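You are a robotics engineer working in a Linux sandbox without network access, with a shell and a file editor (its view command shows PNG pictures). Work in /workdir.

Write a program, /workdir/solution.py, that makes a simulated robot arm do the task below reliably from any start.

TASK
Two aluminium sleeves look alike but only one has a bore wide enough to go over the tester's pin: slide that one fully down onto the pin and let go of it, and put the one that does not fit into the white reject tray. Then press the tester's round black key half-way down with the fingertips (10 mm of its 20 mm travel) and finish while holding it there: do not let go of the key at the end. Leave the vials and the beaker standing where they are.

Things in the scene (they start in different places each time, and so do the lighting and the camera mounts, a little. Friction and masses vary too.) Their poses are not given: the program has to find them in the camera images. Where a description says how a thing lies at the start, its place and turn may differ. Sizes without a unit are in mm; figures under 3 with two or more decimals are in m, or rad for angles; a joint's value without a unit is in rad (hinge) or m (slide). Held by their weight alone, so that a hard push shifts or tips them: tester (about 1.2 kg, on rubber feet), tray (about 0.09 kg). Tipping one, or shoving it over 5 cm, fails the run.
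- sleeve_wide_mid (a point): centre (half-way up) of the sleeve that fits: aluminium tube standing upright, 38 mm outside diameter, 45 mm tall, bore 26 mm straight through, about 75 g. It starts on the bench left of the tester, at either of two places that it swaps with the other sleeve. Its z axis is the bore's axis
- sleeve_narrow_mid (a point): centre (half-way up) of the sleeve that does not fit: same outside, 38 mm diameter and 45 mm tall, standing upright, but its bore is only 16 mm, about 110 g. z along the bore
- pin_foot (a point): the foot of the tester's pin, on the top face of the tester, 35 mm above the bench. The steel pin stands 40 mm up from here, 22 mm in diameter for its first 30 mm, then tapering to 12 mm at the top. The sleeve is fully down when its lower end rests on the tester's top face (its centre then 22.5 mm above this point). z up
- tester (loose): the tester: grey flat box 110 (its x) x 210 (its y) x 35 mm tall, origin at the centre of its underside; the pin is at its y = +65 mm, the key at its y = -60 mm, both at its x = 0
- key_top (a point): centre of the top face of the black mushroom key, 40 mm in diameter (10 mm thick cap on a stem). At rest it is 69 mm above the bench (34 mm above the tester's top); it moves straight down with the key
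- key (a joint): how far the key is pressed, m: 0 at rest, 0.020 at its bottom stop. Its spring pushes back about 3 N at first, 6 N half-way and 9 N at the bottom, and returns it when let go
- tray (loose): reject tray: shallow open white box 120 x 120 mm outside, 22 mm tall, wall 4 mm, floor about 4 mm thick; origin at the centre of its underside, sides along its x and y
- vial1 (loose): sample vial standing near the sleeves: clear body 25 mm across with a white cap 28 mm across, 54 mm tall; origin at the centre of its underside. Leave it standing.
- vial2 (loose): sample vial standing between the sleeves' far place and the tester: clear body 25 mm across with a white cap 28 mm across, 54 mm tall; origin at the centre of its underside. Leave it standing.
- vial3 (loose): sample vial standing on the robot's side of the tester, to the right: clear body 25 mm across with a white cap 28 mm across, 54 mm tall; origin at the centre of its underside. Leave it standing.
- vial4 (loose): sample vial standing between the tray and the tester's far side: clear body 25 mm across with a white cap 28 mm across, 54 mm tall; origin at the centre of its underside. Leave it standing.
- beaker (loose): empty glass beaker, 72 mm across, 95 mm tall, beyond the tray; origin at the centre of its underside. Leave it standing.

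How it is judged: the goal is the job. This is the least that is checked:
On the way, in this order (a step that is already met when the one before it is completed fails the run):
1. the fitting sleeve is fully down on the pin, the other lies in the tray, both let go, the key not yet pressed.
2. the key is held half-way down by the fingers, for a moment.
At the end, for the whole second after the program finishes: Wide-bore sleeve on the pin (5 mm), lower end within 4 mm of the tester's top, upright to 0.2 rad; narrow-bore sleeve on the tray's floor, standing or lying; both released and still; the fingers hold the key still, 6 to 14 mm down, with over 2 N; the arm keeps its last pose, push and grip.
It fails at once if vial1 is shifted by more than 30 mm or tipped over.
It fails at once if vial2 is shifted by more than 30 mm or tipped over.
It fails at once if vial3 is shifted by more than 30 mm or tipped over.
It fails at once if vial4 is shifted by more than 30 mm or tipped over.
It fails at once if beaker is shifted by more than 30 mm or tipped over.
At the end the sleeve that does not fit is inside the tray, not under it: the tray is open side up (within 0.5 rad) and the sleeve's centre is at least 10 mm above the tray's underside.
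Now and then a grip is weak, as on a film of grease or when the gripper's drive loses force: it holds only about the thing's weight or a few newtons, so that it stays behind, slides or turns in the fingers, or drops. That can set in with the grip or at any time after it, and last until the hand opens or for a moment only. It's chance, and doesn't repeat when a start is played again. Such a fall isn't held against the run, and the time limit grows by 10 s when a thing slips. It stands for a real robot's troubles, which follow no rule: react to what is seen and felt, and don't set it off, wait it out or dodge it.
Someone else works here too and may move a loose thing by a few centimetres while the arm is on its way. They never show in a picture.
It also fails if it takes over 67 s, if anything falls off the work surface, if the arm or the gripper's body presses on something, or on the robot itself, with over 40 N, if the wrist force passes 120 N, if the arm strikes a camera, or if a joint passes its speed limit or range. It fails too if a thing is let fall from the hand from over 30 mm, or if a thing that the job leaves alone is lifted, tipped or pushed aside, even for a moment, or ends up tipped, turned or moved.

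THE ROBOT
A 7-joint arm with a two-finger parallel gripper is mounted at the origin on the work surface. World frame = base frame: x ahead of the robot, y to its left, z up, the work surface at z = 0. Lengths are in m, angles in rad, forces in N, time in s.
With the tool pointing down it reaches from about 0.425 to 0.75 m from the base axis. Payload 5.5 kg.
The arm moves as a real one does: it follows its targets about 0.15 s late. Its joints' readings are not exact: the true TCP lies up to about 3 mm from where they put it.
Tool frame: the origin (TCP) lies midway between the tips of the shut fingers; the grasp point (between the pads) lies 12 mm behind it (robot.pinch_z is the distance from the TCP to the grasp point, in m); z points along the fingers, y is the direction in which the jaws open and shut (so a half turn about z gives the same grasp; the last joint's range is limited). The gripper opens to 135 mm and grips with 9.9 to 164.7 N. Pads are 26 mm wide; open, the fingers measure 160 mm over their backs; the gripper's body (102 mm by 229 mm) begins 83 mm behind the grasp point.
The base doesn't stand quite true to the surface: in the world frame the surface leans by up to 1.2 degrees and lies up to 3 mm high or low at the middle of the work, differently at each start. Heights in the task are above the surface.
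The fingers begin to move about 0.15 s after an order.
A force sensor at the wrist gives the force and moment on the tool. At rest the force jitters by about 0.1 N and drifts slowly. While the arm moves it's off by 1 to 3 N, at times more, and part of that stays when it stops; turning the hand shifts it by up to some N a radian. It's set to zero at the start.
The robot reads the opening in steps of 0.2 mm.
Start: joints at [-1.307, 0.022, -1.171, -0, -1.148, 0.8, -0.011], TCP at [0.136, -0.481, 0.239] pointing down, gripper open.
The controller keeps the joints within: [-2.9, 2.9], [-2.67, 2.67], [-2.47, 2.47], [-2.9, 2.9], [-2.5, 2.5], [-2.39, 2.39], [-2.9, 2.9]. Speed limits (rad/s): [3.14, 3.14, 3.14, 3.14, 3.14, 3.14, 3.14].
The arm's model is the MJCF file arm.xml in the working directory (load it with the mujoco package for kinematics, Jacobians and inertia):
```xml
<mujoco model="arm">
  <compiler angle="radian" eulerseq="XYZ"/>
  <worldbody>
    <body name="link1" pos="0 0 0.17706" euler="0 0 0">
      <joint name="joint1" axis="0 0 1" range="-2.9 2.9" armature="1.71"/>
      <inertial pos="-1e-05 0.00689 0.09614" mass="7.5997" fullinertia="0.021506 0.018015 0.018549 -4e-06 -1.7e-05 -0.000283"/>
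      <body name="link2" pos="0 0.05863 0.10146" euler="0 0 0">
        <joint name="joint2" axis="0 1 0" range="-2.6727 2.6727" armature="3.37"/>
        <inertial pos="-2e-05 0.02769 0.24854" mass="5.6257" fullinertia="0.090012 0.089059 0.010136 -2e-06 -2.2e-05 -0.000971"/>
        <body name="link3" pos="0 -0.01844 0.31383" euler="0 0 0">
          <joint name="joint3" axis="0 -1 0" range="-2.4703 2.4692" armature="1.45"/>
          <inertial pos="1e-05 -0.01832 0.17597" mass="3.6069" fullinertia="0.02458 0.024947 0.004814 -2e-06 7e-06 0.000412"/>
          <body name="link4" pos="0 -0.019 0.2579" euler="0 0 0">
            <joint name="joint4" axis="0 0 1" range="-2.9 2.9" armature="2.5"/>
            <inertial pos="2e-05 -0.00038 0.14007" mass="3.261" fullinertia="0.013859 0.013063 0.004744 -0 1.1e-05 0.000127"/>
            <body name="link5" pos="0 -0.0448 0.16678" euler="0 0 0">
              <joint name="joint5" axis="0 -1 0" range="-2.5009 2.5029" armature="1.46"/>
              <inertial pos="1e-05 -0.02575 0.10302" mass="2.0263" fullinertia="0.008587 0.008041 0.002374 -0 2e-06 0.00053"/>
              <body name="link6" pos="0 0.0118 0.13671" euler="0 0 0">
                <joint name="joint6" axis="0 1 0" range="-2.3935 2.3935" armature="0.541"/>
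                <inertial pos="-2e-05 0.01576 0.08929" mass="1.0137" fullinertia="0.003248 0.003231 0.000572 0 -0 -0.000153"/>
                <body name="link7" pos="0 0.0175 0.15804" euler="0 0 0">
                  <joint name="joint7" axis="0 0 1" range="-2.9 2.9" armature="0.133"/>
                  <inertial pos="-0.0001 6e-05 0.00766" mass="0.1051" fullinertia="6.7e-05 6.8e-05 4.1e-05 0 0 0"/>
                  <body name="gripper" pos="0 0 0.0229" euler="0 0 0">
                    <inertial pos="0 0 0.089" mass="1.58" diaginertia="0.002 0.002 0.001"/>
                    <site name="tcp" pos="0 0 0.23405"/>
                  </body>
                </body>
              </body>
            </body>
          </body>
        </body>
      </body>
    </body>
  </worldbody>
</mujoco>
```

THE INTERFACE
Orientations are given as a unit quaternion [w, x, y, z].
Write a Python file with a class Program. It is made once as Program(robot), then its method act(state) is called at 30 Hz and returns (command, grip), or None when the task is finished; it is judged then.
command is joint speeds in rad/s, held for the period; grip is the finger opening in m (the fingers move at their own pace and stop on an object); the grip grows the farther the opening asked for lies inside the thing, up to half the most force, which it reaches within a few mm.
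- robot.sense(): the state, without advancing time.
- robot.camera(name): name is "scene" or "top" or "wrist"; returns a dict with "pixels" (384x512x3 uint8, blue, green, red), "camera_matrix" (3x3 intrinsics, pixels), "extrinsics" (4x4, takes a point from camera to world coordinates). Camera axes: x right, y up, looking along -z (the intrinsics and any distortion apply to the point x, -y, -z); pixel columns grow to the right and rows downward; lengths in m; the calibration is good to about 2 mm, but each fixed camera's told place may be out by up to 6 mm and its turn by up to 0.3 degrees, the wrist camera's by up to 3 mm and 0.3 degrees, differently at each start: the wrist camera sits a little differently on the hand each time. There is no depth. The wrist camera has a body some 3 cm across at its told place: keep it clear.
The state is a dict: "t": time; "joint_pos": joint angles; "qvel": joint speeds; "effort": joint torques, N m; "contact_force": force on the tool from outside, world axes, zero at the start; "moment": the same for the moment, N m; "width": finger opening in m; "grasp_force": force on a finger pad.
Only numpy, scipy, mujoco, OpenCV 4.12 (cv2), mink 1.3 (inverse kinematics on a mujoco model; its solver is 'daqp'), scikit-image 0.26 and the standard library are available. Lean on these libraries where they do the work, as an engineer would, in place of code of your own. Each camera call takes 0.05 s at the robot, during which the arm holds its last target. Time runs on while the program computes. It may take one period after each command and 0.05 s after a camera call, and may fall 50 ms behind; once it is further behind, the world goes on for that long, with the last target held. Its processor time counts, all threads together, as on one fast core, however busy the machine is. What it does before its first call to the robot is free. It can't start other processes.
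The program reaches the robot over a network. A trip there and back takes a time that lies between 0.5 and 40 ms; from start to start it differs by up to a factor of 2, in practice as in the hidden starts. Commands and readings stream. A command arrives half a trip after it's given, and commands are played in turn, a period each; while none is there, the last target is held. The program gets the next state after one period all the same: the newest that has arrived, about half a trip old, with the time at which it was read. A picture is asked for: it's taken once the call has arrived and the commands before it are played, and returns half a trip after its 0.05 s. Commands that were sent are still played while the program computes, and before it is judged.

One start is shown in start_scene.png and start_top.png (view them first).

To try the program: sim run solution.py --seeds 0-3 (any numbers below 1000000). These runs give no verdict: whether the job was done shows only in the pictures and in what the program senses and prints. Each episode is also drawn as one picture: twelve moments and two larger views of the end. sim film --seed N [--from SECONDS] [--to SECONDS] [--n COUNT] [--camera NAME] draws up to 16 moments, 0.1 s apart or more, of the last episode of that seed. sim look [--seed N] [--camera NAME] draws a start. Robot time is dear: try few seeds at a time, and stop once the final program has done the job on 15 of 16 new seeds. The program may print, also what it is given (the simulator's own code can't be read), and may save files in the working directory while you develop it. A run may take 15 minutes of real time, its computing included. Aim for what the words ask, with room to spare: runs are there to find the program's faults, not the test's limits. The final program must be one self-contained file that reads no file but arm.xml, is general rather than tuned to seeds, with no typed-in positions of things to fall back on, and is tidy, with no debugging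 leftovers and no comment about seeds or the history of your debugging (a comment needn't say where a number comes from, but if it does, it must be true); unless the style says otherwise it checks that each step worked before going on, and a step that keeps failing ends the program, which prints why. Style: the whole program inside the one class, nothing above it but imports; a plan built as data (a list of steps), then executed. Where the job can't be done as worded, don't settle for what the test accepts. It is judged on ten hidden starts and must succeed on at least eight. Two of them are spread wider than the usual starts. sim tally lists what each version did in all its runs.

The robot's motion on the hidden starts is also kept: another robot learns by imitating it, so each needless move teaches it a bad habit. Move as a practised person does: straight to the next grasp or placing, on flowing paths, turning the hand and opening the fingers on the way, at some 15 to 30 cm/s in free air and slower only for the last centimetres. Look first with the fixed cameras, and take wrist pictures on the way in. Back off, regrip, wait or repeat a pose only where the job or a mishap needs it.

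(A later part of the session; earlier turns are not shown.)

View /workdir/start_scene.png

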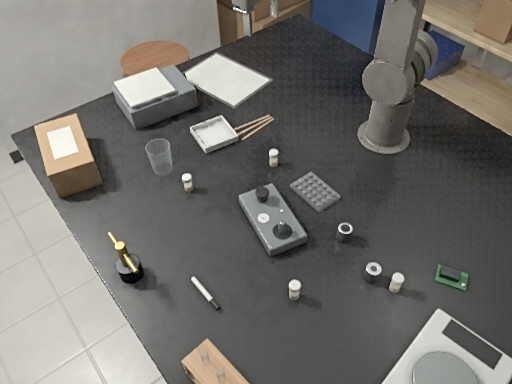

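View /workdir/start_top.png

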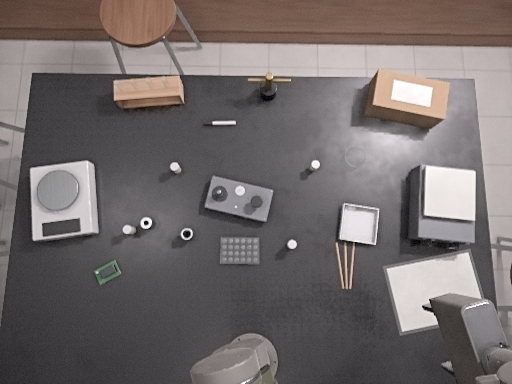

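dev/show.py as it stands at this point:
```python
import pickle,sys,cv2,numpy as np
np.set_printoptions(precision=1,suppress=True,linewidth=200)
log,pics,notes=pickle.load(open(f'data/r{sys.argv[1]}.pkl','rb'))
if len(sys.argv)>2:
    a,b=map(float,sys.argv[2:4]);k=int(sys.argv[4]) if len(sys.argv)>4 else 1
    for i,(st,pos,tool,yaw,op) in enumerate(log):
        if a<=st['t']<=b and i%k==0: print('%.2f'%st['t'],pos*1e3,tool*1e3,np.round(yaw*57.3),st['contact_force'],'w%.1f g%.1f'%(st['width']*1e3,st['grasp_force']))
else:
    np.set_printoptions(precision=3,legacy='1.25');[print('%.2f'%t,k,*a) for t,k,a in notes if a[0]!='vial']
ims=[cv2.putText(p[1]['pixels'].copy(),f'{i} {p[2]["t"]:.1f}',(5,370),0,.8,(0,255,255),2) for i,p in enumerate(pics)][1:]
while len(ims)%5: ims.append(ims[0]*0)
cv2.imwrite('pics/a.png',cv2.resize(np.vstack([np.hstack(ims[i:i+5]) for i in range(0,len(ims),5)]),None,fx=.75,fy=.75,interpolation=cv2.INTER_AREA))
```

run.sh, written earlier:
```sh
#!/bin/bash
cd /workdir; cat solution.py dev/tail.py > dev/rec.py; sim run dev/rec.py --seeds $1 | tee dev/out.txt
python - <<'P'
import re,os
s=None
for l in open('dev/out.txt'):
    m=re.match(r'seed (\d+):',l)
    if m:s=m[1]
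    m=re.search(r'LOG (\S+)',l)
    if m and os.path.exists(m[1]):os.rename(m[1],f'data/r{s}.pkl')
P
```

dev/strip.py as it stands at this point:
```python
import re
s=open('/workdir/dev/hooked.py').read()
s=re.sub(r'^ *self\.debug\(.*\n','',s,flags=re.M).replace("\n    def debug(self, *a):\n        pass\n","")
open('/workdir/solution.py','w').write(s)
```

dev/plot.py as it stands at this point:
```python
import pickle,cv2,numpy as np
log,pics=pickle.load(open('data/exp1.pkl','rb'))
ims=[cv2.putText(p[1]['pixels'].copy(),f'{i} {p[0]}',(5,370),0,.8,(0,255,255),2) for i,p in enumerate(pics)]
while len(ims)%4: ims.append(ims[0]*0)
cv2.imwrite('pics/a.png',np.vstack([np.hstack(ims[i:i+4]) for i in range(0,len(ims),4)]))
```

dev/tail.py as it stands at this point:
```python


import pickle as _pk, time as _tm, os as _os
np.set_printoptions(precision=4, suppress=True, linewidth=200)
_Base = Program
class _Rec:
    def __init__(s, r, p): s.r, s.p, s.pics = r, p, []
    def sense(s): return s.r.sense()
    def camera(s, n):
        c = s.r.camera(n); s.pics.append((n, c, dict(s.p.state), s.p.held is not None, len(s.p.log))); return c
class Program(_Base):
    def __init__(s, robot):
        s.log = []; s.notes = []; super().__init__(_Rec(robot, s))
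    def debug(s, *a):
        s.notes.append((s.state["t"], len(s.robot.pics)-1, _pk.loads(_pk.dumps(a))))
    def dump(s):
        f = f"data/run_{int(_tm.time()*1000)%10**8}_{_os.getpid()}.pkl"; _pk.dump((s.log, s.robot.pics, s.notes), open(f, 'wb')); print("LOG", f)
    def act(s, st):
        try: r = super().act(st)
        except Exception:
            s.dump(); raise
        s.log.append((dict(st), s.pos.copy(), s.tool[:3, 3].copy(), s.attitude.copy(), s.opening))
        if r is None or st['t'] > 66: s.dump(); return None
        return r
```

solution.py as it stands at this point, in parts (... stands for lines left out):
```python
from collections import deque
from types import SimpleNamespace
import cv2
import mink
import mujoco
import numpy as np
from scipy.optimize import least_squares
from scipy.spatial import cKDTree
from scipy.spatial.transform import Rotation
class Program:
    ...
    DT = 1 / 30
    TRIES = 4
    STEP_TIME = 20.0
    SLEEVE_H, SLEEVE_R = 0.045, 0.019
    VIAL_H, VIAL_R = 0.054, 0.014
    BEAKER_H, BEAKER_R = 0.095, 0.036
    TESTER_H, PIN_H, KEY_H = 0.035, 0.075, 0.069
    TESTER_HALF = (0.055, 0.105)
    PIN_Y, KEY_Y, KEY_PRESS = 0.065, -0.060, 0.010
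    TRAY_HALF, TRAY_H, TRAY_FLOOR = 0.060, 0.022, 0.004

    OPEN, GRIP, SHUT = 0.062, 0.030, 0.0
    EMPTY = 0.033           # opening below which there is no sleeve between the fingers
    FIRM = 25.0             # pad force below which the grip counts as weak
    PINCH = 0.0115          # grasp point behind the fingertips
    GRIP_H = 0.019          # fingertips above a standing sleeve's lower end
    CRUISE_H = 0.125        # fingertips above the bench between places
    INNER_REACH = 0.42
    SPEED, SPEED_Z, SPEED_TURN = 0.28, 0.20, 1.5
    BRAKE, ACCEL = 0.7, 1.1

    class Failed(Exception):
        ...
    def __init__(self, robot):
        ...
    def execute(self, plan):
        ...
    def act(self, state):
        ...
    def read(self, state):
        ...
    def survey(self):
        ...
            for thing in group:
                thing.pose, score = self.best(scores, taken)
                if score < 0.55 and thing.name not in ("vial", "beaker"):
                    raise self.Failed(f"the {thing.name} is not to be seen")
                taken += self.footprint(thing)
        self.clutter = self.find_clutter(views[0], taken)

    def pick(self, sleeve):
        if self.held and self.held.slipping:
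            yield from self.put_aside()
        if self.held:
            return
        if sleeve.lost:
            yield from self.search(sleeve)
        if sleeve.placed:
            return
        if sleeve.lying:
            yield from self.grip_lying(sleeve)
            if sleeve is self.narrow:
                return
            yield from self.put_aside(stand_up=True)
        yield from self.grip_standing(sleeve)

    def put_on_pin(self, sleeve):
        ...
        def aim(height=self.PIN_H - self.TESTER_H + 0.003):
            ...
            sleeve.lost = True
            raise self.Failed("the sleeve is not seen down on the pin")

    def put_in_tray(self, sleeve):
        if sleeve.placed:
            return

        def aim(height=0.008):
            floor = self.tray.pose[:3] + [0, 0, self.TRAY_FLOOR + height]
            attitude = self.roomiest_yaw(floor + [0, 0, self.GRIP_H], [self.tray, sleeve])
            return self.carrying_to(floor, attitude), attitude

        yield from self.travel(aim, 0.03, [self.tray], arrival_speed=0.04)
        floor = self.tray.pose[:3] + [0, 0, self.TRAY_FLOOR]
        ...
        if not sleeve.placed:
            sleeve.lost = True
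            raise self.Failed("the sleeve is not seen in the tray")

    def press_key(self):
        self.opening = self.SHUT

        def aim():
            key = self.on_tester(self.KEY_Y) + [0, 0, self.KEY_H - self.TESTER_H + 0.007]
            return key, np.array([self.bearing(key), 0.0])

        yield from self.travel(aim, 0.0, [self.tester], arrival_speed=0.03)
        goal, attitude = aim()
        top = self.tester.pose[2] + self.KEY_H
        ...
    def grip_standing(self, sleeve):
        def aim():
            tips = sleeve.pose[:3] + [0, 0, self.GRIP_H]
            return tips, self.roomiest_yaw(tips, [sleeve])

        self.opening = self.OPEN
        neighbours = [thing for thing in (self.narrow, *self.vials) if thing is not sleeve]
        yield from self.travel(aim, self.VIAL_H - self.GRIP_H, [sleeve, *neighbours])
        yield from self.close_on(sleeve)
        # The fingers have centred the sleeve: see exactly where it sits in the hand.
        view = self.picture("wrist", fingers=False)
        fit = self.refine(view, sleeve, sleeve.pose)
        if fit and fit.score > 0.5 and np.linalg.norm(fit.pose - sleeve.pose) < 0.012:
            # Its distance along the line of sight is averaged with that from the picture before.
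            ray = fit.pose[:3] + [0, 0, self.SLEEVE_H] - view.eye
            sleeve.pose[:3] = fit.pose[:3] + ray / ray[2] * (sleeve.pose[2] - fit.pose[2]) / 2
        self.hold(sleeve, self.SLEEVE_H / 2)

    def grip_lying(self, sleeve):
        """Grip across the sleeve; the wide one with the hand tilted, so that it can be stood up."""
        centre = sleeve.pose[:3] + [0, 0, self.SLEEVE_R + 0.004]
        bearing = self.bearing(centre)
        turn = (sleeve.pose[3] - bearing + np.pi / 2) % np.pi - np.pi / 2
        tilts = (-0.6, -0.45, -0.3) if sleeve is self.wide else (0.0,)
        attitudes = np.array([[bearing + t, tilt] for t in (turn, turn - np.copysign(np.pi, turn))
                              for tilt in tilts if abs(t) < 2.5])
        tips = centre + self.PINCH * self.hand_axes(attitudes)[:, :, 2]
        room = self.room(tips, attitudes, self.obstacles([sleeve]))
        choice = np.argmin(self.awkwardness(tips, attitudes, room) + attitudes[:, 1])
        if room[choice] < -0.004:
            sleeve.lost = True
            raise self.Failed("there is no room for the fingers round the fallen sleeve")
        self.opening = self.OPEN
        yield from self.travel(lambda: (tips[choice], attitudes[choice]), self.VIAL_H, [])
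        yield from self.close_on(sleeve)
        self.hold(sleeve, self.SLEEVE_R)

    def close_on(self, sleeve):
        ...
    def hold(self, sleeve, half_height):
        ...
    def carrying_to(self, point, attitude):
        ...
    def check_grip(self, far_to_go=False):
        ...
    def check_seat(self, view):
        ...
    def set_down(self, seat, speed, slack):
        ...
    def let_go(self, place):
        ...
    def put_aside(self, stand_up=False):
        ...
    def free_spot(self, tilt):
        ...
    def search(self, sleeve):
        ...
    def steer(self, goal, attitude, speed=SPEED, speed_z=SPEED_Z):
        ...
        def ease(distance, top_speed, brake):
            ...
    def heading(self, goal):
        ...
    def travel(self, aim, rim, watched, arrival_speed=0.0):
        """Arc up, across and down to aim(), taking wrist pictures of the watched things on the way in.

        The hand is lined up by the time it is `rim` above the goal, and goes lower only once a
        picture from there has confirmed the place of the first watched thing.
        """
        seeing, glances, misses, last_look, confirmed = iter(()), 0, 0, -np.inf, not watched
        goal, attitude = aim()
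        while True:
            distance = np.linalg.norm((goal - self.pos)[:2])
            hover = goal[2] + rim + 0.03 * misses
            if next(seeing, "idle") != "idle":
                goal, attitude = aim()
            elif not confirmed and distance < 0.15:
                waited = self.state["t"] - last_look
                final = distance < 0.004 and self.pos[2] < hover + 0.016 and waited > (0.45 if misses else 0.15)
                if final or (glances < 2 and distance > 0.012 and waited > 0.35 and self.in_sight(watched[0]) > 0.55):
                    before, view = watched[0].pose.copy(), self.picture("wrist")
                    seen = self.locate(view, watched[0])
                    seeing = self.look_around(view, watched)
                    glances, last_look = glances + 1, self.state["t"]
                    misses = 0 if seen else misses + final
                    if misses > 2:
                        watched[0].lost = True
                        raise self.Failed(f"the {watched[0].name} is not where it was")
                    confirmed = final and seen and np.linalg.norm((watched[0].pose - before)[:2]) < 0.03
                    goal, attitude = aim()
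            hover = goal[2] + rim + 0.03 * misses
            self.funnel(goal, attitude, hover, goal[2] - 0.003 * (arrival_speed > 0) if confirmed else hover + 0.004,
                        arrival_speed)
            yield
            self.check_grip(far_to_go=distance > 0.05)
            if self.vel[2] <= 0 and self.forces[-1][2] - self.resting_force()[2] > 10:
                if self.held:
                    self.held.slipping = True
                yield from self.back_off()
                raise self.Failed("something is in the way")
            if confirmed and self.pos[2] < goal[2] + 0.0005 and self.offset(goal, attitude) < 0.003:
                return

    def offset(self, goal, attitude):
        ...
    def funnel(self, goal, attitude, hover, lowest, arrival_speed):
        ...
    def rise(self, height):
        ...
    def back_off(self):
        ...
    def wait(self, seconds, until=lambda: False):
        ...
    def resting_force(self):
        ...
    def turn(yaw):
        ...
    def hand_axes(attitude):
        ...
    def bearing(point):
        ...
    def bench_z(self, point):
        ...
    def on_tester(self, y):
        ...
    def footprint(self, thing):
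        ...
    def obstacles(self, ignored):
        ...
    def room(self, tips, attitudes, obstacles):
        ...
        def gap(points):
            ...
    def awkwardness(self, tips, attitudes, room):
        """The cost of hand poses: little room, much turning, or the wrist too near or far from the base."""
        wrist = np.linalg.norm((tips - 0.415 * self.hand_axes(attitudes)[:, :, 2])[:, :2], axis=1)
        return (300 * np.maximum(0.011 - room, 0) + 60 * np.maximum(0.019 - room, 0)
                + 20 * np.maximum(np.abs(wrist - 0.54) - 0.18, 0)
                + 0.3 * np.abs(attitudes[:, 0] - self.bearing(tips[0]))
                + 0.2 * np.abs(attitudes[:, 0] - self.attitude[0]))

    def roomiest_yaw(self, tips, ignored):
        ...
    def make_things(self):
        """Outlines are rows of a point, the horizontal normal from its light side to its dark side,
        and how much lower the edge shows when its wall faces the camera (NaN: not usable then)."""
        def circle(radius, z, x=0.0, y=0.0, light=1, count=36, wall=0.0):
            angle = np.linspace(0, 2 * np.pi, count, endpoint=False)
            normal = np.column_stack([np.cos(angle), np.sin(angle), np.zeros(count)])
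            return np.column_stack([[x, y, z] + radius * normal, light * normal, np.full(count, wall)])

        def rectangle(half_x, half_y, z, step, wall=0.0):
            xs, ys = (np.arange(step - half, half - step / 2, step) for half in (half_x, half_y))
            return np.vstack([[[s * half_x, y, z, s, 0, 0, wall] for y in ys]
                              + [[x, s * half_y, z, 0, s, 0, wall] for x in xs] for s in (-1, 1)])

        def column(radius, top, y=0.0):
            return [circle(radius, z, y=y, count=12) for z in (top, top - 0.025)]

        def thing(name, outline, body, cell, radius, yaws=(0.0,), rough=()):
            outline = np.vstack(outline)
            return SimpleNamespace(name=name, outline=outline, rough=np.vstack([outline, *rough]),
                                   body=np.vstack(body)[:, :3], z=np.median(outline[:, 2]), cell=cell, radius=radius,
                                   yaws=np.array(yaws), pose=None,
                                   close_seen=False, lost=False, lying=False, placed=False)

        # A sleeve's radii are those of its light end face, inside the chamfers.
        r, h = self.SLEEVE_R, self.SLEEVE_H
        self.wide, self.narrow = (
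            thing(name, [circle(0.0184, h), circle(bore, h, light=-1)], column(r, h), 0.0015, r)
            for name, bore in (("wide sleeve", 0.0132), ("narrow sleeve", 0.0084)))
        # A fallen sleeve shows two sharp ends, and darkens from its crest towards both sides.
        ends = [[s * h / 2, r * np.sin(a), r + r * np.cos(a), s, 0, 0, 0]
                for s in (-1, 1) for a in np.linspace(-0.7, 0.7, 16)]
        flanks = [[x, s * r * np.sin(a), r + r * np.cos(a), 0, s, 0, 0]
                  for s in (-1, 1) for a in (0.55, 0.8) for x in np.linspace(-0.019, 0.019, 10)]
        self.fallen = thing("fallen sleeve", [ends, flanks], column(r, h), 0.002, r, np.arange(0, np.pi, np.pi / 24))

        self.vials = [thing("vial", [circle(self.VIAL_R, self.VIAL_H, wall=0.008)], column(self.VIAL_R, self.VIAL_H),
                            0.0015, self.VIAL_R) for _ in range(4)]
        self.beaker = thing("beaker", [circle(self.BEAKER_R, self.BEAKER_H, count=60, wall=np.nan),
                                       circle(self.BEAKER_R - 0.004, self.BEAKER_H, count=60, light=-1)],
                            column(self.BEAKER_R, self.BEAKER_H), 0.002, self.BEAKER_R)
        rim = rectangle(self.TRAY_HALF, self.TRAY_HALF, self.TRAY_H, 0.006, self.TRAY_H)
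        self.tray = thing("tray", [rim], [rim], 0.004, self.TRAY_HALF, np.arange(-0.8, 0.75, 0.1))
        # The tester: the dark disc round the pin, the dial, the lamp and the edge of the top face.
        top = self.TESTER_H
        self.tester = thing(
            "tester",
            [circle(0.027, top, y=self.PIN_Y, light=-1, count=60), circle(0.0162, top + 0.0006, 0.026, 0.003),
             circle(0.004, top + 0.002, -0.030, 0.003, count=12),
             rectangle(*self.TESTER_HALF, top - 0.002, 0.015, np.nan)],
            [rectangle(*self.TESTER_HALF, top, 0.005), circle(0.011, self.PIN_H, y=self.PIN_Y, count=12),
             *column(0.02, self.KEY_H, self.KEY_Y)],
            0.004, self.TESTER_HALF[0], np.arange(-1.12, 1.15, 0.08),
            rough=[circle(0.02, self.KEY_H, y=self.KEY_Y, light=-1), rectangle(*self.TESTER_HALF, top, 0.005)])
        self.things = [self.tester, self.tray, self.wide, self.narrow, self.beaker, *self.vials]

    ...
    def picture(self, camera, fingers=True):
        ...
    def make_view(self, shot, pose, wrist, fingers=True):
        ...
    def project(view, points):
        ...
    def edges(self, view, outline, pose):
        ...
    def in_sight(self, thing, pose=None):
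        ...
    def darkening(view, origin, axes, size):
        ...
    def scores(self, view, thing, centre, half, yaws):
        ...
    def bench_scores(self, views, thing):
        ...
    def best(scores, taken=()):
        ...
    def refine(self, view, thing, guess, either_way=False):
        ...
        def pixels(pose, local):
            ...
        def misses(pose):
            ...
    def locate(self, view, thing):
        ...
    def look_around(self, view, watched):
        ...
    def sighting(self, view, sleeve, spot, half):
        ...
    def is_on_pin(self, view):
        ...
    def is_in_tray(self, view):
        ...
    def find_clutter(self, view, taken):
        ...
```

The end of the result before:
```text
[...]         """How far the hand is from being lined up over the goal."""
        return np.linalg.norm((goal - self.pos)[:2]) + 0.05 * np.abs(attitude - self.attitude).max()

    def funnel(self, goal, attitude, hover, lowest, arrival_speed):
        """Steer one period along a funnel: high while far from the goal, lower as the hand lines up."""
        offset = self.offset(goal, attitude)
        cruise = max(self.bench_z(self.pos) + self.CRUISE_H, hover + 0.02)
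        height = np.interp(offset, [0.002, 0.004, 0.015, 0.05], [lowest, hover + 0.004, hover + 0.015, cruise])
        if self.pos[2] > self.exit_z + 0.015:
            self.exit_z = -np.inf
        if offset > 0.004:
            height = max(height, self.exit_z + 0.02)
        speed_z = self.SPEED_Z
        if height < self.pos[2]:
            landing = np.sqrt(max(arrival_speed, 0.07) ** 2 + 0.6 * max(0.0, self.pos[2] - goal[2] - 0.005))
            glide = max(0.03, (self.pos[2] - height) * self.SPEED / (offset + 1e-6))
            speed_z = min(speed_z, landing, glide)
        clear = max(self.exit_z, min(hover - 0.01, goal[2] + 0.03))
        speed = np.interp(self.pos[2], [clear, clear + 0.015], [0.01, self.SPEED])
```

```bash
cd /workdir; python - <<'E'
s=open('dev/hooked.py').read()
def r(a,b):
    global s
    assert a in s,a
    s=s.replace(a,b)
r('''            hover = goal[2] + rim + 0.03 * misses
            self.funnel(goal, attitude, hover, goal[2] - 0.003 * (arrival_speed > 0) if confirmed else hover + 0.004,
                        arrival_speed)
''','''                    hover = goal[2] + rim + 0.03 * misses
            fingers_ready = self.state["width"] > min(self.opening, 2 * self.SLEEVE_R + 0.004) - 0.001
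            lowest = goal[2] - 0.003 * (arrival_speed > 0) if confirmed and fingers_ready else hover + 0.004
            self.funnel(goal, attitude, hover, lowest, arrival_speed)
''')
r("    PINCH = 0.0115          # grasp point behind the fingertips\n","    WRIST = 0.415           # the sixth joint behind the fingertips\n")
r("self.PINCH","self.robot.pinch_z");r("tips - 0.415 *","tips - self.WRIST *")
r("def aim(height=0.008):\n            floor = self.tray.pose[:3] + [0, 0, self.TRAY_FLOOR + height]","def aim():\n            floor = self.tray.pose[:3] + [0, 0, self.TRAY_FLOOR + 0.008]")
r("# A sleeve's radii are those of its light end face, inside the chamfers.","# A sleeve's radii are those at which its light end face shows in pictures.")
r("    def pick(self, sleeve):\n",'    def pick(self, sleeve):\n        """Get a firm grip on the sleeve, first putting right whatever went wrong with it before."""\n')
open('dev/hooked.py','w').write(s)
E
sed -i 's/^class _Rec:/class _Rec:\n    pinch_z = property(lambda s: s.r.pinch_z)/' dev/tail.py
python dev/strip.py; awk 'length>120' solution.py; sim run solution.py --seeds 100-107
cat > dev/ends.py <<'E'
import sys,glob,cv2,numpy as np,os
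ims=[]
for s in sys.argv[1:]:
    f=max(glob.glob(f'pics/film_*_{s}.png'),key=os.path.getmtime);im=cv2.imread(f)[675:]
    ims.append(cv2.putText(cv2.resize(im,None,fx=.8,fy=.8,interpolation=cv2.INTER_AREA),s,(5,350),0,1,(0,255,255),2))
cv2.imwrite('pics/a.png',np.vstack([np.hstack(ims[i:i+2]) for i in range(0,len(ims),2)]))
E
python dev/ends.py $(seq 100 107)
```

View /workdir/pics/a.png

```text
seed 100: ran (20.52 s, 0.63 s of it while the program computed)
  peaks (forces smoothed over 0.04 s; joint_speed as a share of its limit): {'wrist_N': 12.72, 'joint_speed': 0.21}
  printed:
    Done after 19.2 s.
seed 101: ran (26.66 s, 0.64 s of it while the program computed)
  peaks (forces smoothed over 0.04 s; joint_speed as a share of its limit): {'wrist_N': 60.77, 'joint_speed': 0.28}
  printed:
    17.0 s: could not put it in the tray: something is in the way
    Done after 25.4 s.
seed 102: ran (21.12 s, 0.62 s of it while the program computed)
  peaks (forces smoothed over 0.04 s; joint_speed as a share of its limit): {'wrist_N': 24.33, 'joint_speed': 0.21}; upsets: ['sleeve_wide was moved 26 mm at 3.4 s']
  printed:
    Done after 19.8 s.
seed 103: ran (21.87 s, 0.69 s of it while the program computed)
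  peaks (forces smoothed over 0.04 s; joint_speed as a share of its limit): {'wrist_N': 13.19, 'joint_speed': 0.21}; upsets: ['sleeve_wide was moved 18 mm at 3.5 s']
  printed:
    Done after 20.6 s.
seed 104: ran (19.76 s, 0.65 s of it while the program computed)
  peaks (forces smoothed over 0.04 s; joint_speed as a share of its limit): {'wrist_N': 58.76, 'joint_speed': 0.35}
  printed:
    Done after 18.4 s.
seed 105: ran (22.38 s, 0.61 s of it while the program computed)
  peaks (forces smoothed over 0.04 s; joint_speed as a share of its limit): {'wrist_N': 12.25, 'joint_speed': 0.21}; upsets: ['sleeve_wide was moved 29 mm at 3.5 s']
  printed:
    Done after 21.1 s.
seed 106: ran (21.72 s, 0.64 s of it while the program computed)
  peaks (forces smoothed over 0.04 s; joint_speed as a share of its limit): {'wrist_N': 14.07, 'joint_speed': 0.59}
  printed:
    Done after 20.4 s.
seed 107: ran (19.72 s, 0.62 s of it while the program computed)
  peaks (forces smoothed over 0.04 s; joint_speed as a share of its limit): {'wrist_N': 13.67, 'joint_speed': 0.21}
  printed:
    Done after 18.4 s.
seed 100 drawn, picture: /workdir/pics/film_50_100.png
seed 101 drawn, picture: /workdir/pics/film_50_101.png
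seed 102 drawn, picture: /workdir/pics/film_50_102.png
seed 103 drawn, picture: /workdir/pics/film_50_103.png
seed 104 drawn, picture: /workdir/pics/film_50_104.png
seed 105 drawn, picture: /workdir/pics/film_50_105.png
seed 106 drawn, picture: /workdir/pics/film_50_106.png
seed 107 drawn, picture: /workdir/pics/film_50_107.png
8 run
```

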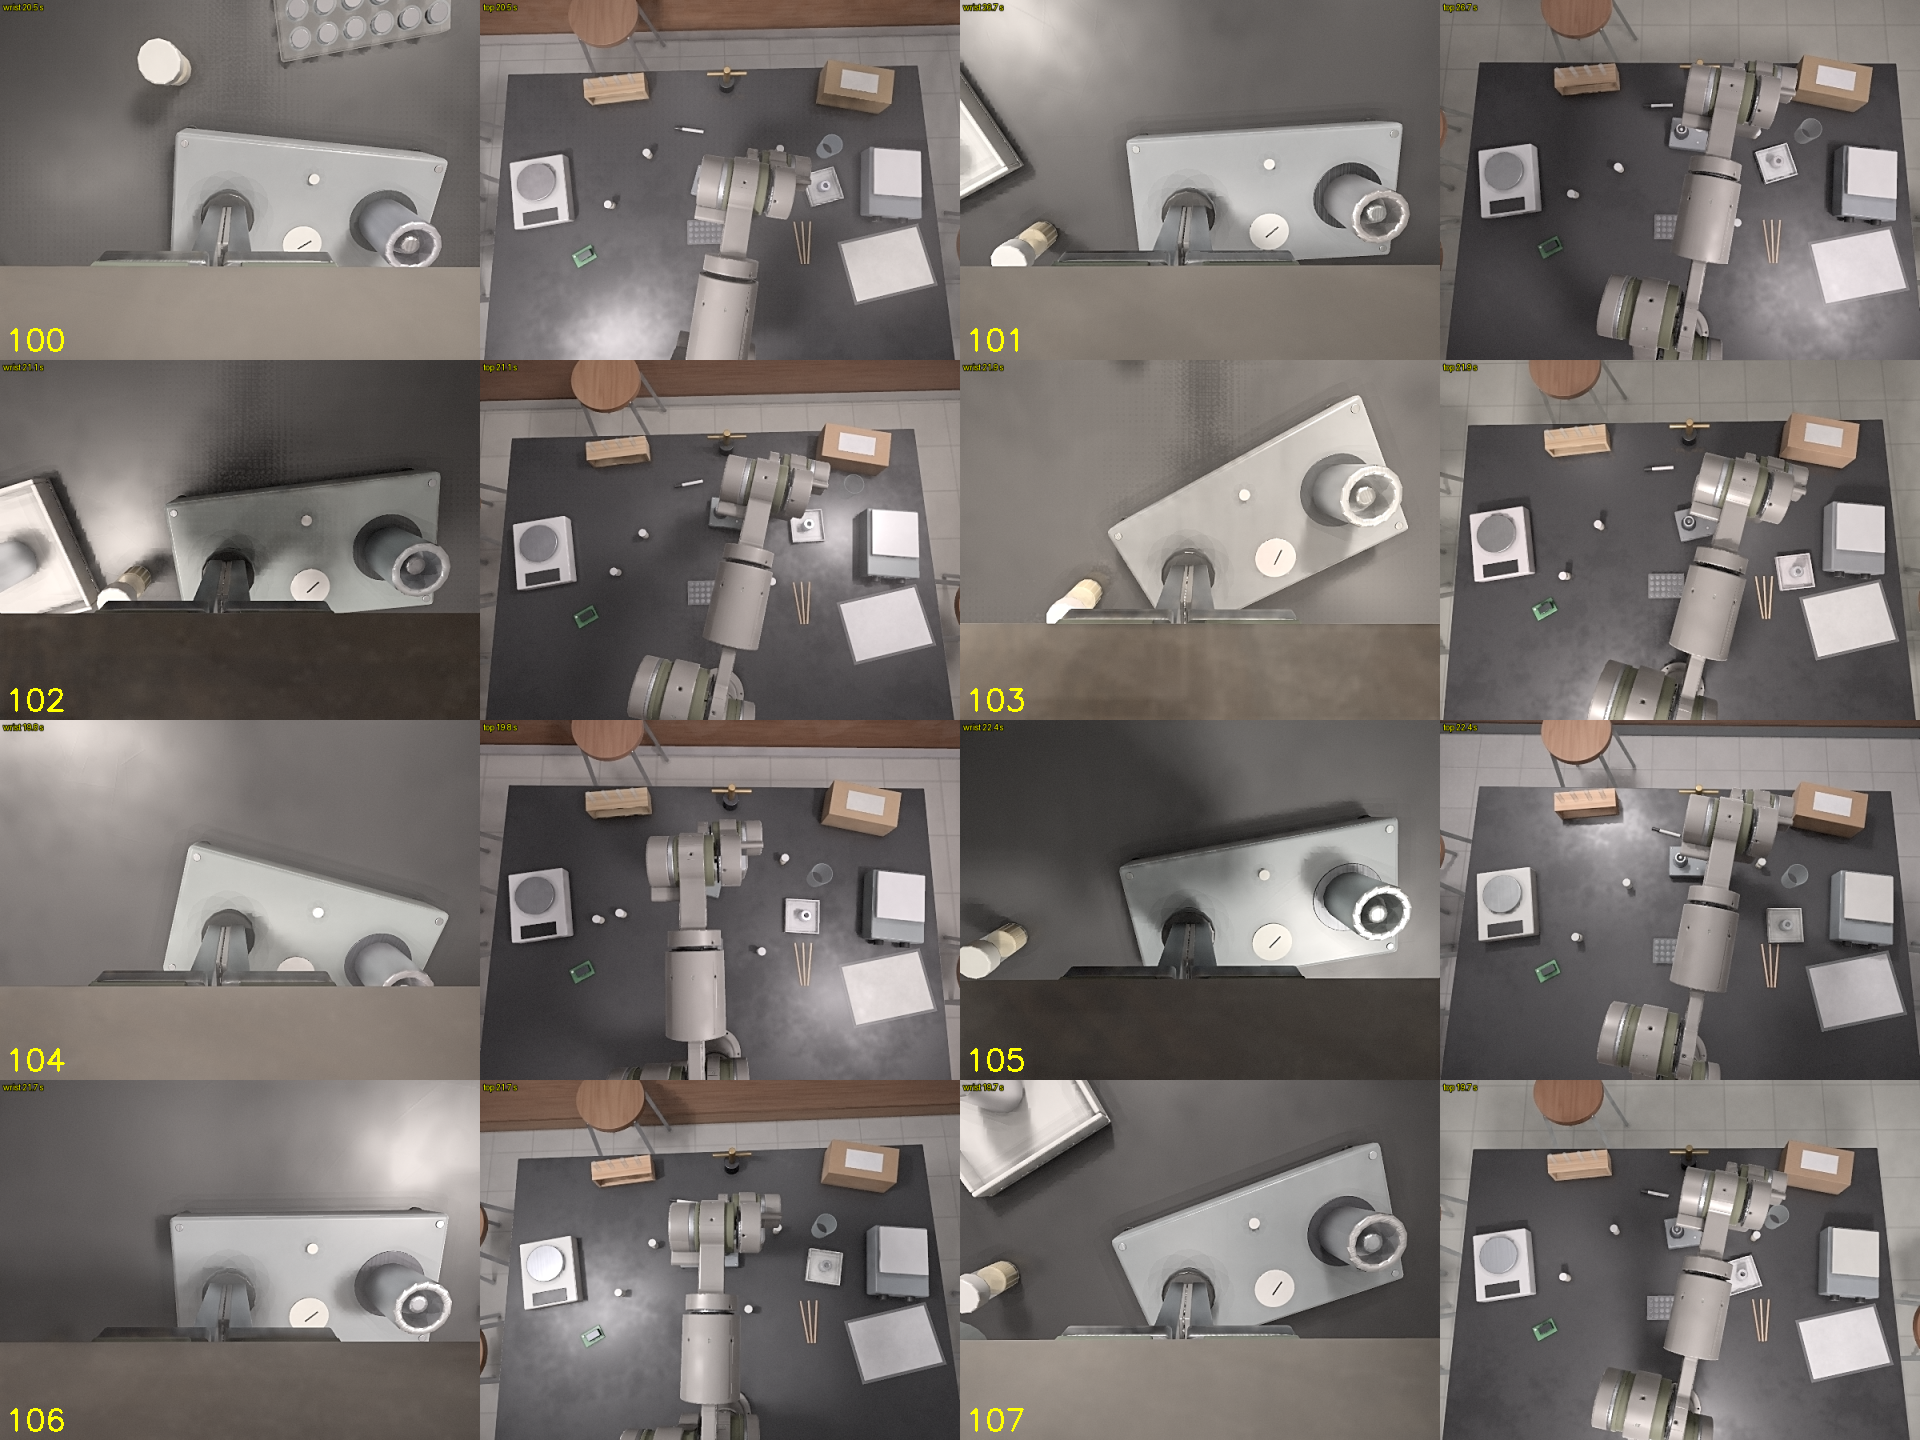

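```bash
cd /workdir; dev/run.sh 101; dev/run.sh 104; dev/run.sh 102; for s in 102 104 101; do python dev/show.py $s | grep -E "tray|touch|grip|tester" | cut -c1-170; python - <<E
import pickle,numpy as np
log,_,_=pickle.load(open('data/r$s.pkl','rb'));k=np.argmax([l[0]['contact_force'][2] for l in log]);print('peak at',log[k][0]['t'],log[k][0]['contact_force'],log[k][2])
E
done
```

View /workdir/pics/a.png

```text
seed 101: ran (37.53 s, 0.58 s of it while the program computed)
  peaks (forces smoothed over 0.04 s; joint_speed as a share of its limit): {'wrist_N': 84.25, 'joint_speed': 0.28}
  printed:
    16.9 s: could not put it in the tray: something is in the way
    22.1 s: could not put it in the tray: something is in the way
    27.6 s: could not put it in the tray: something is in the way
    Done after 36.2 s.
    LOG data/run_14702174_29850.pkl
seed 101 drawn, picture: /workdir/pics/film_51_101.png
1 run
seed 104: ran (33.76 s, 0.62 s of it while the program computed)
  peaks (forces smoothed over 0.04 s; joint_speed as a share of its limit): {'wrist_N': 88.2, 'joint_speed': 0.49}
  printed:
    11.5 s: could not put it in the tray: the grip has gone weak
    16.7 s: could not put it in the tray: the sleeve is caught on the way down
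    23.1 s: could not put it in the tray: the sleeve is caught on the way down
    Done after 32.5 s.
    LOG data/run_14741541_31599.pkl
seed 104 drawn, picture: /workdir/pics/film_52_104.png
1 run
seed 102: ran (23.97 s, 0.62 s of it while the program computed)
  peaks (forces smoothed over 0.04 s; joint_speed as a share of its limit): {'wrist_N': 23.05, 'joint_speed': 0.21}; upsets: ['sleeve_wide was moved 26 mm at 3.4 s']
  printed:
    5.7 s: could not slide it onto the pin: the grip has gone weak
    Done after 22.7 s.
    LOG data/run_14769747_949.pkl
seed 102 drawn, picture: /workdir/pics/film_53_102.png
1 run
5.34 6 grip (array([-0.002, -0.003,  0.008, -0.   ]), 0.6538461538461539)
7.28 6 touch 0.0007056310941664923 [0.374 0.252 0.906]
8.00 8 grip (array([-0.002, -0.001,  0.006, -0.   ]), 0.6862745098039216)
9.89 9 tester 0.33317113 (array([ 0.631, -0.089, -0.009, -0.111]), array([-0.539, -4.661, -8.74 ]), 0.935064935064935, 0.5789473684210527)
10.16 10 tester 0.47346088 (array([ 0.63 , -0.088, -0.008, -0.114]), array([-1.035,  0.447,  0.588]), 0.8571428571428571, 0.631578947368421)
11.39 10 touch 0.004227030020620734 [-5.031  0.74  18.848]
15.07 15 grip (array([ 0.   , -0.002,  0.002,  0.   ]), 0.6612903225806451)
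17.79 16 tray 0.4147805 (array([ 0.583, -0.348,  0.   ,  0.046]), array([-4.919, -8.334,  0.   ]), 0.875, 0.5263157894736842)
18.32 17 tray 0.4663058 (array([ 0.582, -0.346, -0.019,  0.049]), array([ -1.497,   2.166, -19.414]), 1.0, 0.5657894736842105)
18.75 18 tray 0.45989412 (array([ 0.581, -0.35 , -0.029,  0.045]), array([-0.545, -3.365, -9.709]), 0.82, 0.6578947368421053)
18.75 18 tray 0.4332903 (array([ 0.581, -0.342, -0.01 ,  0.045]), array([-0.901,  4.537,  9.147]), 1.0, 0.6578947368421053)
19.71 18 touch 0.0012077525885793618 [-2.09  -0.354  8.426]
20.21 19 in tray [2223, 1511, 1020, 708]
20.88 20 tester 0.5242497 (array([ 0.628, -0.087, -0.007, -0.117]), array([-2.324,  1.56 ,  0.714]), 0.96, 0.5905511811023622)
21.23 21 tester 0.68209255 (array([ 0.628, -0.087, -0.006, -0.115]), array([ 0.239, -0.686,  1.197]), 0.8384615384615385, 0.9774436090225563)
21.46 22 tester 0.60032237 (array([ 0.629, -0.087, -0.006, -0.112]), array([ 0.27 , -0.142,  0.091]), 0.8346456692913385, 0.9548872180451128)
peak at 11.4583 [-4.29274728  0.10587943 22.79036701] [ 0.64021386 -0.02280759  0.04643273]
5.65 5 grip (array([ 0.002, -0.   , -0.004, -0.   ]), 0.6545454545454545)
6.48 6 tester 0.3649639 (array([ 0.614,  0.085, -0.001, -0.215]), array([13.681, -2.797, -0.586]), 0.9014084507042254, 0.5590551181102362)
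6.84 7 tester 0.5188981 (array([ 0.613,  0.085, -0.001, -0.223]), array([-0.928, -0.465,  0.033]), 0.9663865546218487, 0.937007874015748)
7.24 8 tester 0.59918207 (array([ 0.613,  0.084, -0.002, -0.221]), array([ 0.128, -0.657, -1.832]), 0.9787234042553191, 0.706766917293233)
8.80 8 touch -0.00119942423629444 [-0.154  0.384  8.98 ]
11.33 13 grip (array([ 0.   , -0.001, -0.   ,  0.   ]), 0.6885245901639344)
11.53 13 touch 0.0009238874875336575 [-0.017  0.091 -0.523]
12.25 15 grip (array([ 0.001,  0.   , -0.002,  0.   ]), 0.6229508196721312)
14.24 16 tray 0.39695096 (array([ 0.473, -0.31 , -0.006, -0.046]), array([ 8.904, -5.958, -5.907]), 0.975609756097561, 0.5394736842105263)
14.70 17 tray 0.4538324 (array([ 0.472, -0.315, -0.016, -0.044]), array([-1.078, -5.287, -9.806]), 1.0, 0.5526315789473685)
15.17 18 tray 0.4873078 (array([ 0.479, -0.309, -0.009, -0.012]), array([7.255, 6.135, 6.484]), 0.5918367346938775, 0.6447368421052632)
15.17 18 tray 0.47304064 (array([ 0.472, -0.307, -0.038, -0.044]), array([  0.097,   8.337, -22.381]), 0.96, 0.6578947368421053)
15.17 18 tray 0.47191644 (array([ 0.471, -0.315, -0.02 , -0.044]), array([-0.501, -0.042, -4.561]), 0.88, 0.6578947368421053)
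18.29 18 touch 0.010154357542530324 [-3.515  0.262 32.099]
20.36 20 grip (array([-0.001,  0.001,  0.002,  0.   ]), 0.7868852459016393)
21.22 21 tray 0.42324403 (array([ 0.47 , -0.315, -0.015, -0.041]), array([-1.452, -0.204,  5.057]), 1.0, 0.5657894736842105)
21.64 22 tray 0.50052375 (array([ 0.48 , -0.309, -0.015, -0.048]), array([10.2  ,  6.968,  0.003]), 0.75, 0.631578947368421)
21.64 22 tray 0.47913018 (array([ 0.471, -0.316, -0.022, -0.043]), array([ 1.282, -0.708, -7.254]), 0.8367346938775511, 0.6447368421052632)
24.77 22 touch 0.009158044827565295 [-4.178  1.724 27.913]
26.57 24 grip (array([-0.   , -0.   ,  0.001, -0.   ]), 0.8032786885245902)
27.17 25 tray 0.399127 (array([ 0.472, -0.321, -0.02 , -0.045]), array([ 0.574, -4.556,  2.881]), 1.0, 0.5394736842105263)
27.52 26 tray 0.46295622 (array([ 0.472, -0.311, -0.009, -0.044]), array([-0.007,  9.627, 10.33 ]), 1.0, 0.5921052631578947)
27.88 27 tray 0.50028205 (array([ 0.48 , -0.309, -0.004, -0.044]), array([8.226, 2.25 , 4.934]), 0.8125, 0.631578947368421)
27.88 27 tray 0.48389173 (array([ 0.472, -0.308, -0.004, -0.043]), array([-0.168,  2.642,  4.941]), 1.0, 0.6447368421052632)
28.81 27 touch 0.001263631471351688 [-1.558  0.643 11.178]
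29.31 28 in tray [2593, 1220, 572, 279]
30.53 29 tester 0.4067952 (array([ 0.611,  0.084, -0.   , -0.217]), array([-2.047, -0.425,  2.303]), 0.9848484848484849, 0.5196850393700787)
30.90 30 tester 0.46773723 (array([ 0.611,  0.084,  0.   , -0.216]), array([0.558, 0.117, 0.111]), 0.8514851485148515, 0.7952755905511811)
31.12 31 tester 0.45736817 (array([ 0.612,  0.084,  0.   , -0.216]), array([ 0.109, -0.003,  0.15 ]), 0.8901098901098901, 0.6842105263157895)
peak at 22.275 [-13.12129419   9.43428892  87.62852221] [ 0.47362834 -0.31662232  0.01826797]
5.52 5 grip (array([ 0.001,  0.001, -0.003,  0.   ]), 0.6607142857142857)
6.77 6 tester 0.29653692 (array([ 0.672, -0.05 ,  0.002, -0.199]), array([0.298, 2.182, 2.385]), 0.7333333333333333, 0.5905511811023622)
6.77 6 tester 0.29100683 (array([ 0.676, -0.05 ,  0.004, -0.128]), array([4.379, 1.96 , 3.544]), 0.8970588235294118, 0.5354330708661418)
7.12 7 tester 0.37208033 (array([ 0.676, -0.051,  0.005, -0.111]), array([ 0.088, -0.486,  1.804]), 0.9789473684210527, 0.7480314960629921)
7.51 8 tester 0.5133784 (array([ 0.677, -0.052,  0.003, -0.107]), array([ 0.331, -1.715, -2.815]), 0.9770114942528736, 0.6541353383458647)
9.27 8 touch -0.003275520638713246 [-2.124  0.407  9.247]
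12.84 13 grip (array([ 0.   ,  0.   , -0.001, -0.   ]), 0.7868852459016393)
15.73 14 tray 0.433572 (array([ 0.58 , -0.335, -0.008,  0.31 ]), array([ 3.595, -7.01 , -8.254]), 1.0, 0.4868421052631579)
16.12 15 tray 0.4931623 (array([ 0.586, -0.328, -0.018,  0.309]), array([  6.376,   7.052, -10.158]), 0.9166666666666666, 0.631578947368421)
18.41 15 touch 0.015478719735418285 [-8.285  4.328 39.807]
20.06 17 grip (array([ 0.   , -0.001, -0.002, -0.   ]), 0.7213114754098361)
20.98 18 tray 0.4363609 (array([ 0.591, -0.326, -0.025,  0.311]), array([ 5.076,  2.045, -7.043]), 0.975609756097561, 0.5394736842105263)
21.37 19 tray 0.56939685 (array([ 0.586, -0.327, -0.019,  0.307]), array([-5.462, -1.304,  6.36 ]), 0.88, 0.6578947368421053)
23.75 19 touch 0.007351908911652792 [-4.588 -1.04  38.127]
25.54 21 grip (array([ 0.001,  0.   , -0.002,  0.   ]), 0.7868852459016393)
26.39 22 tray 0.4370123 (array([ 0.579, -0.336, -0.009,  0.308]), array([-6.114, -9.236,  9.665]), 1.0, 0.5263157894736842)
26.81 23 tray 0.49473482 (array([ 0.577, -0.33 , -0.013,  0.308]), array([-2.492,  6.264, -3.336]), 0.78, 0.6578947368421053)
26.81 23 tray 0.47516495 (array([ 0.586, -0.327, -0.016,  0.311]), array([ 6.474,  9.03 , -6.825]), 0.875, 0.631578947368421)
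29.27 23 touch 0.009479308820558117 [-3.321  3.916 31.996]
31.05 25 grip (array([ 0.   , -0.001, -0.   , -0.   ]), 0.7419354838709677)
31.98 26 tray 0.46745571 (array([ 0.578, -0.329,  0.001,  0.307]), array([-8.067, -1.732, 17.124]), 1.0, 0.5921052631578947)
32.26 27 tray 0.5341457 (array([ 0.577, -0.329,  0.002,  0.309]), array([-0.403, -0.299,  0.81 ]), 1.0, 0.631578947368421)
33.15 27 touch 0.001887349911504247 [-2.068 -0.183 13.945]
33.65 28 in tray [2171, 1182, 772, 504]
34.40 29 tester 0.5272566 (array([ 0.675, -0.053,  0.002, -0.096]), array([-2.193, -0.852, -0.893]), 0.974025974025974, 0.6062992125984252)
34.75 30 tester 0.6609982 (array([ 0.676, -0.053,  0.001, -0.099]), array([ 1.199,  0.309, -0.993]), 0.8372093023255814, 0.9699248120300752)
34.98 31 tester 0.6395047 (array([ 0.676, -0.053,  0.001, -0.099]), array([ 0.192, -0.003, -0.013]), 0.8515625, 0.9624060150375939)
peak at 21.9167 [-20.47138914   9.10556138  90.17452311] [ 0.58769578 -0.32542217  0.02684023]
```

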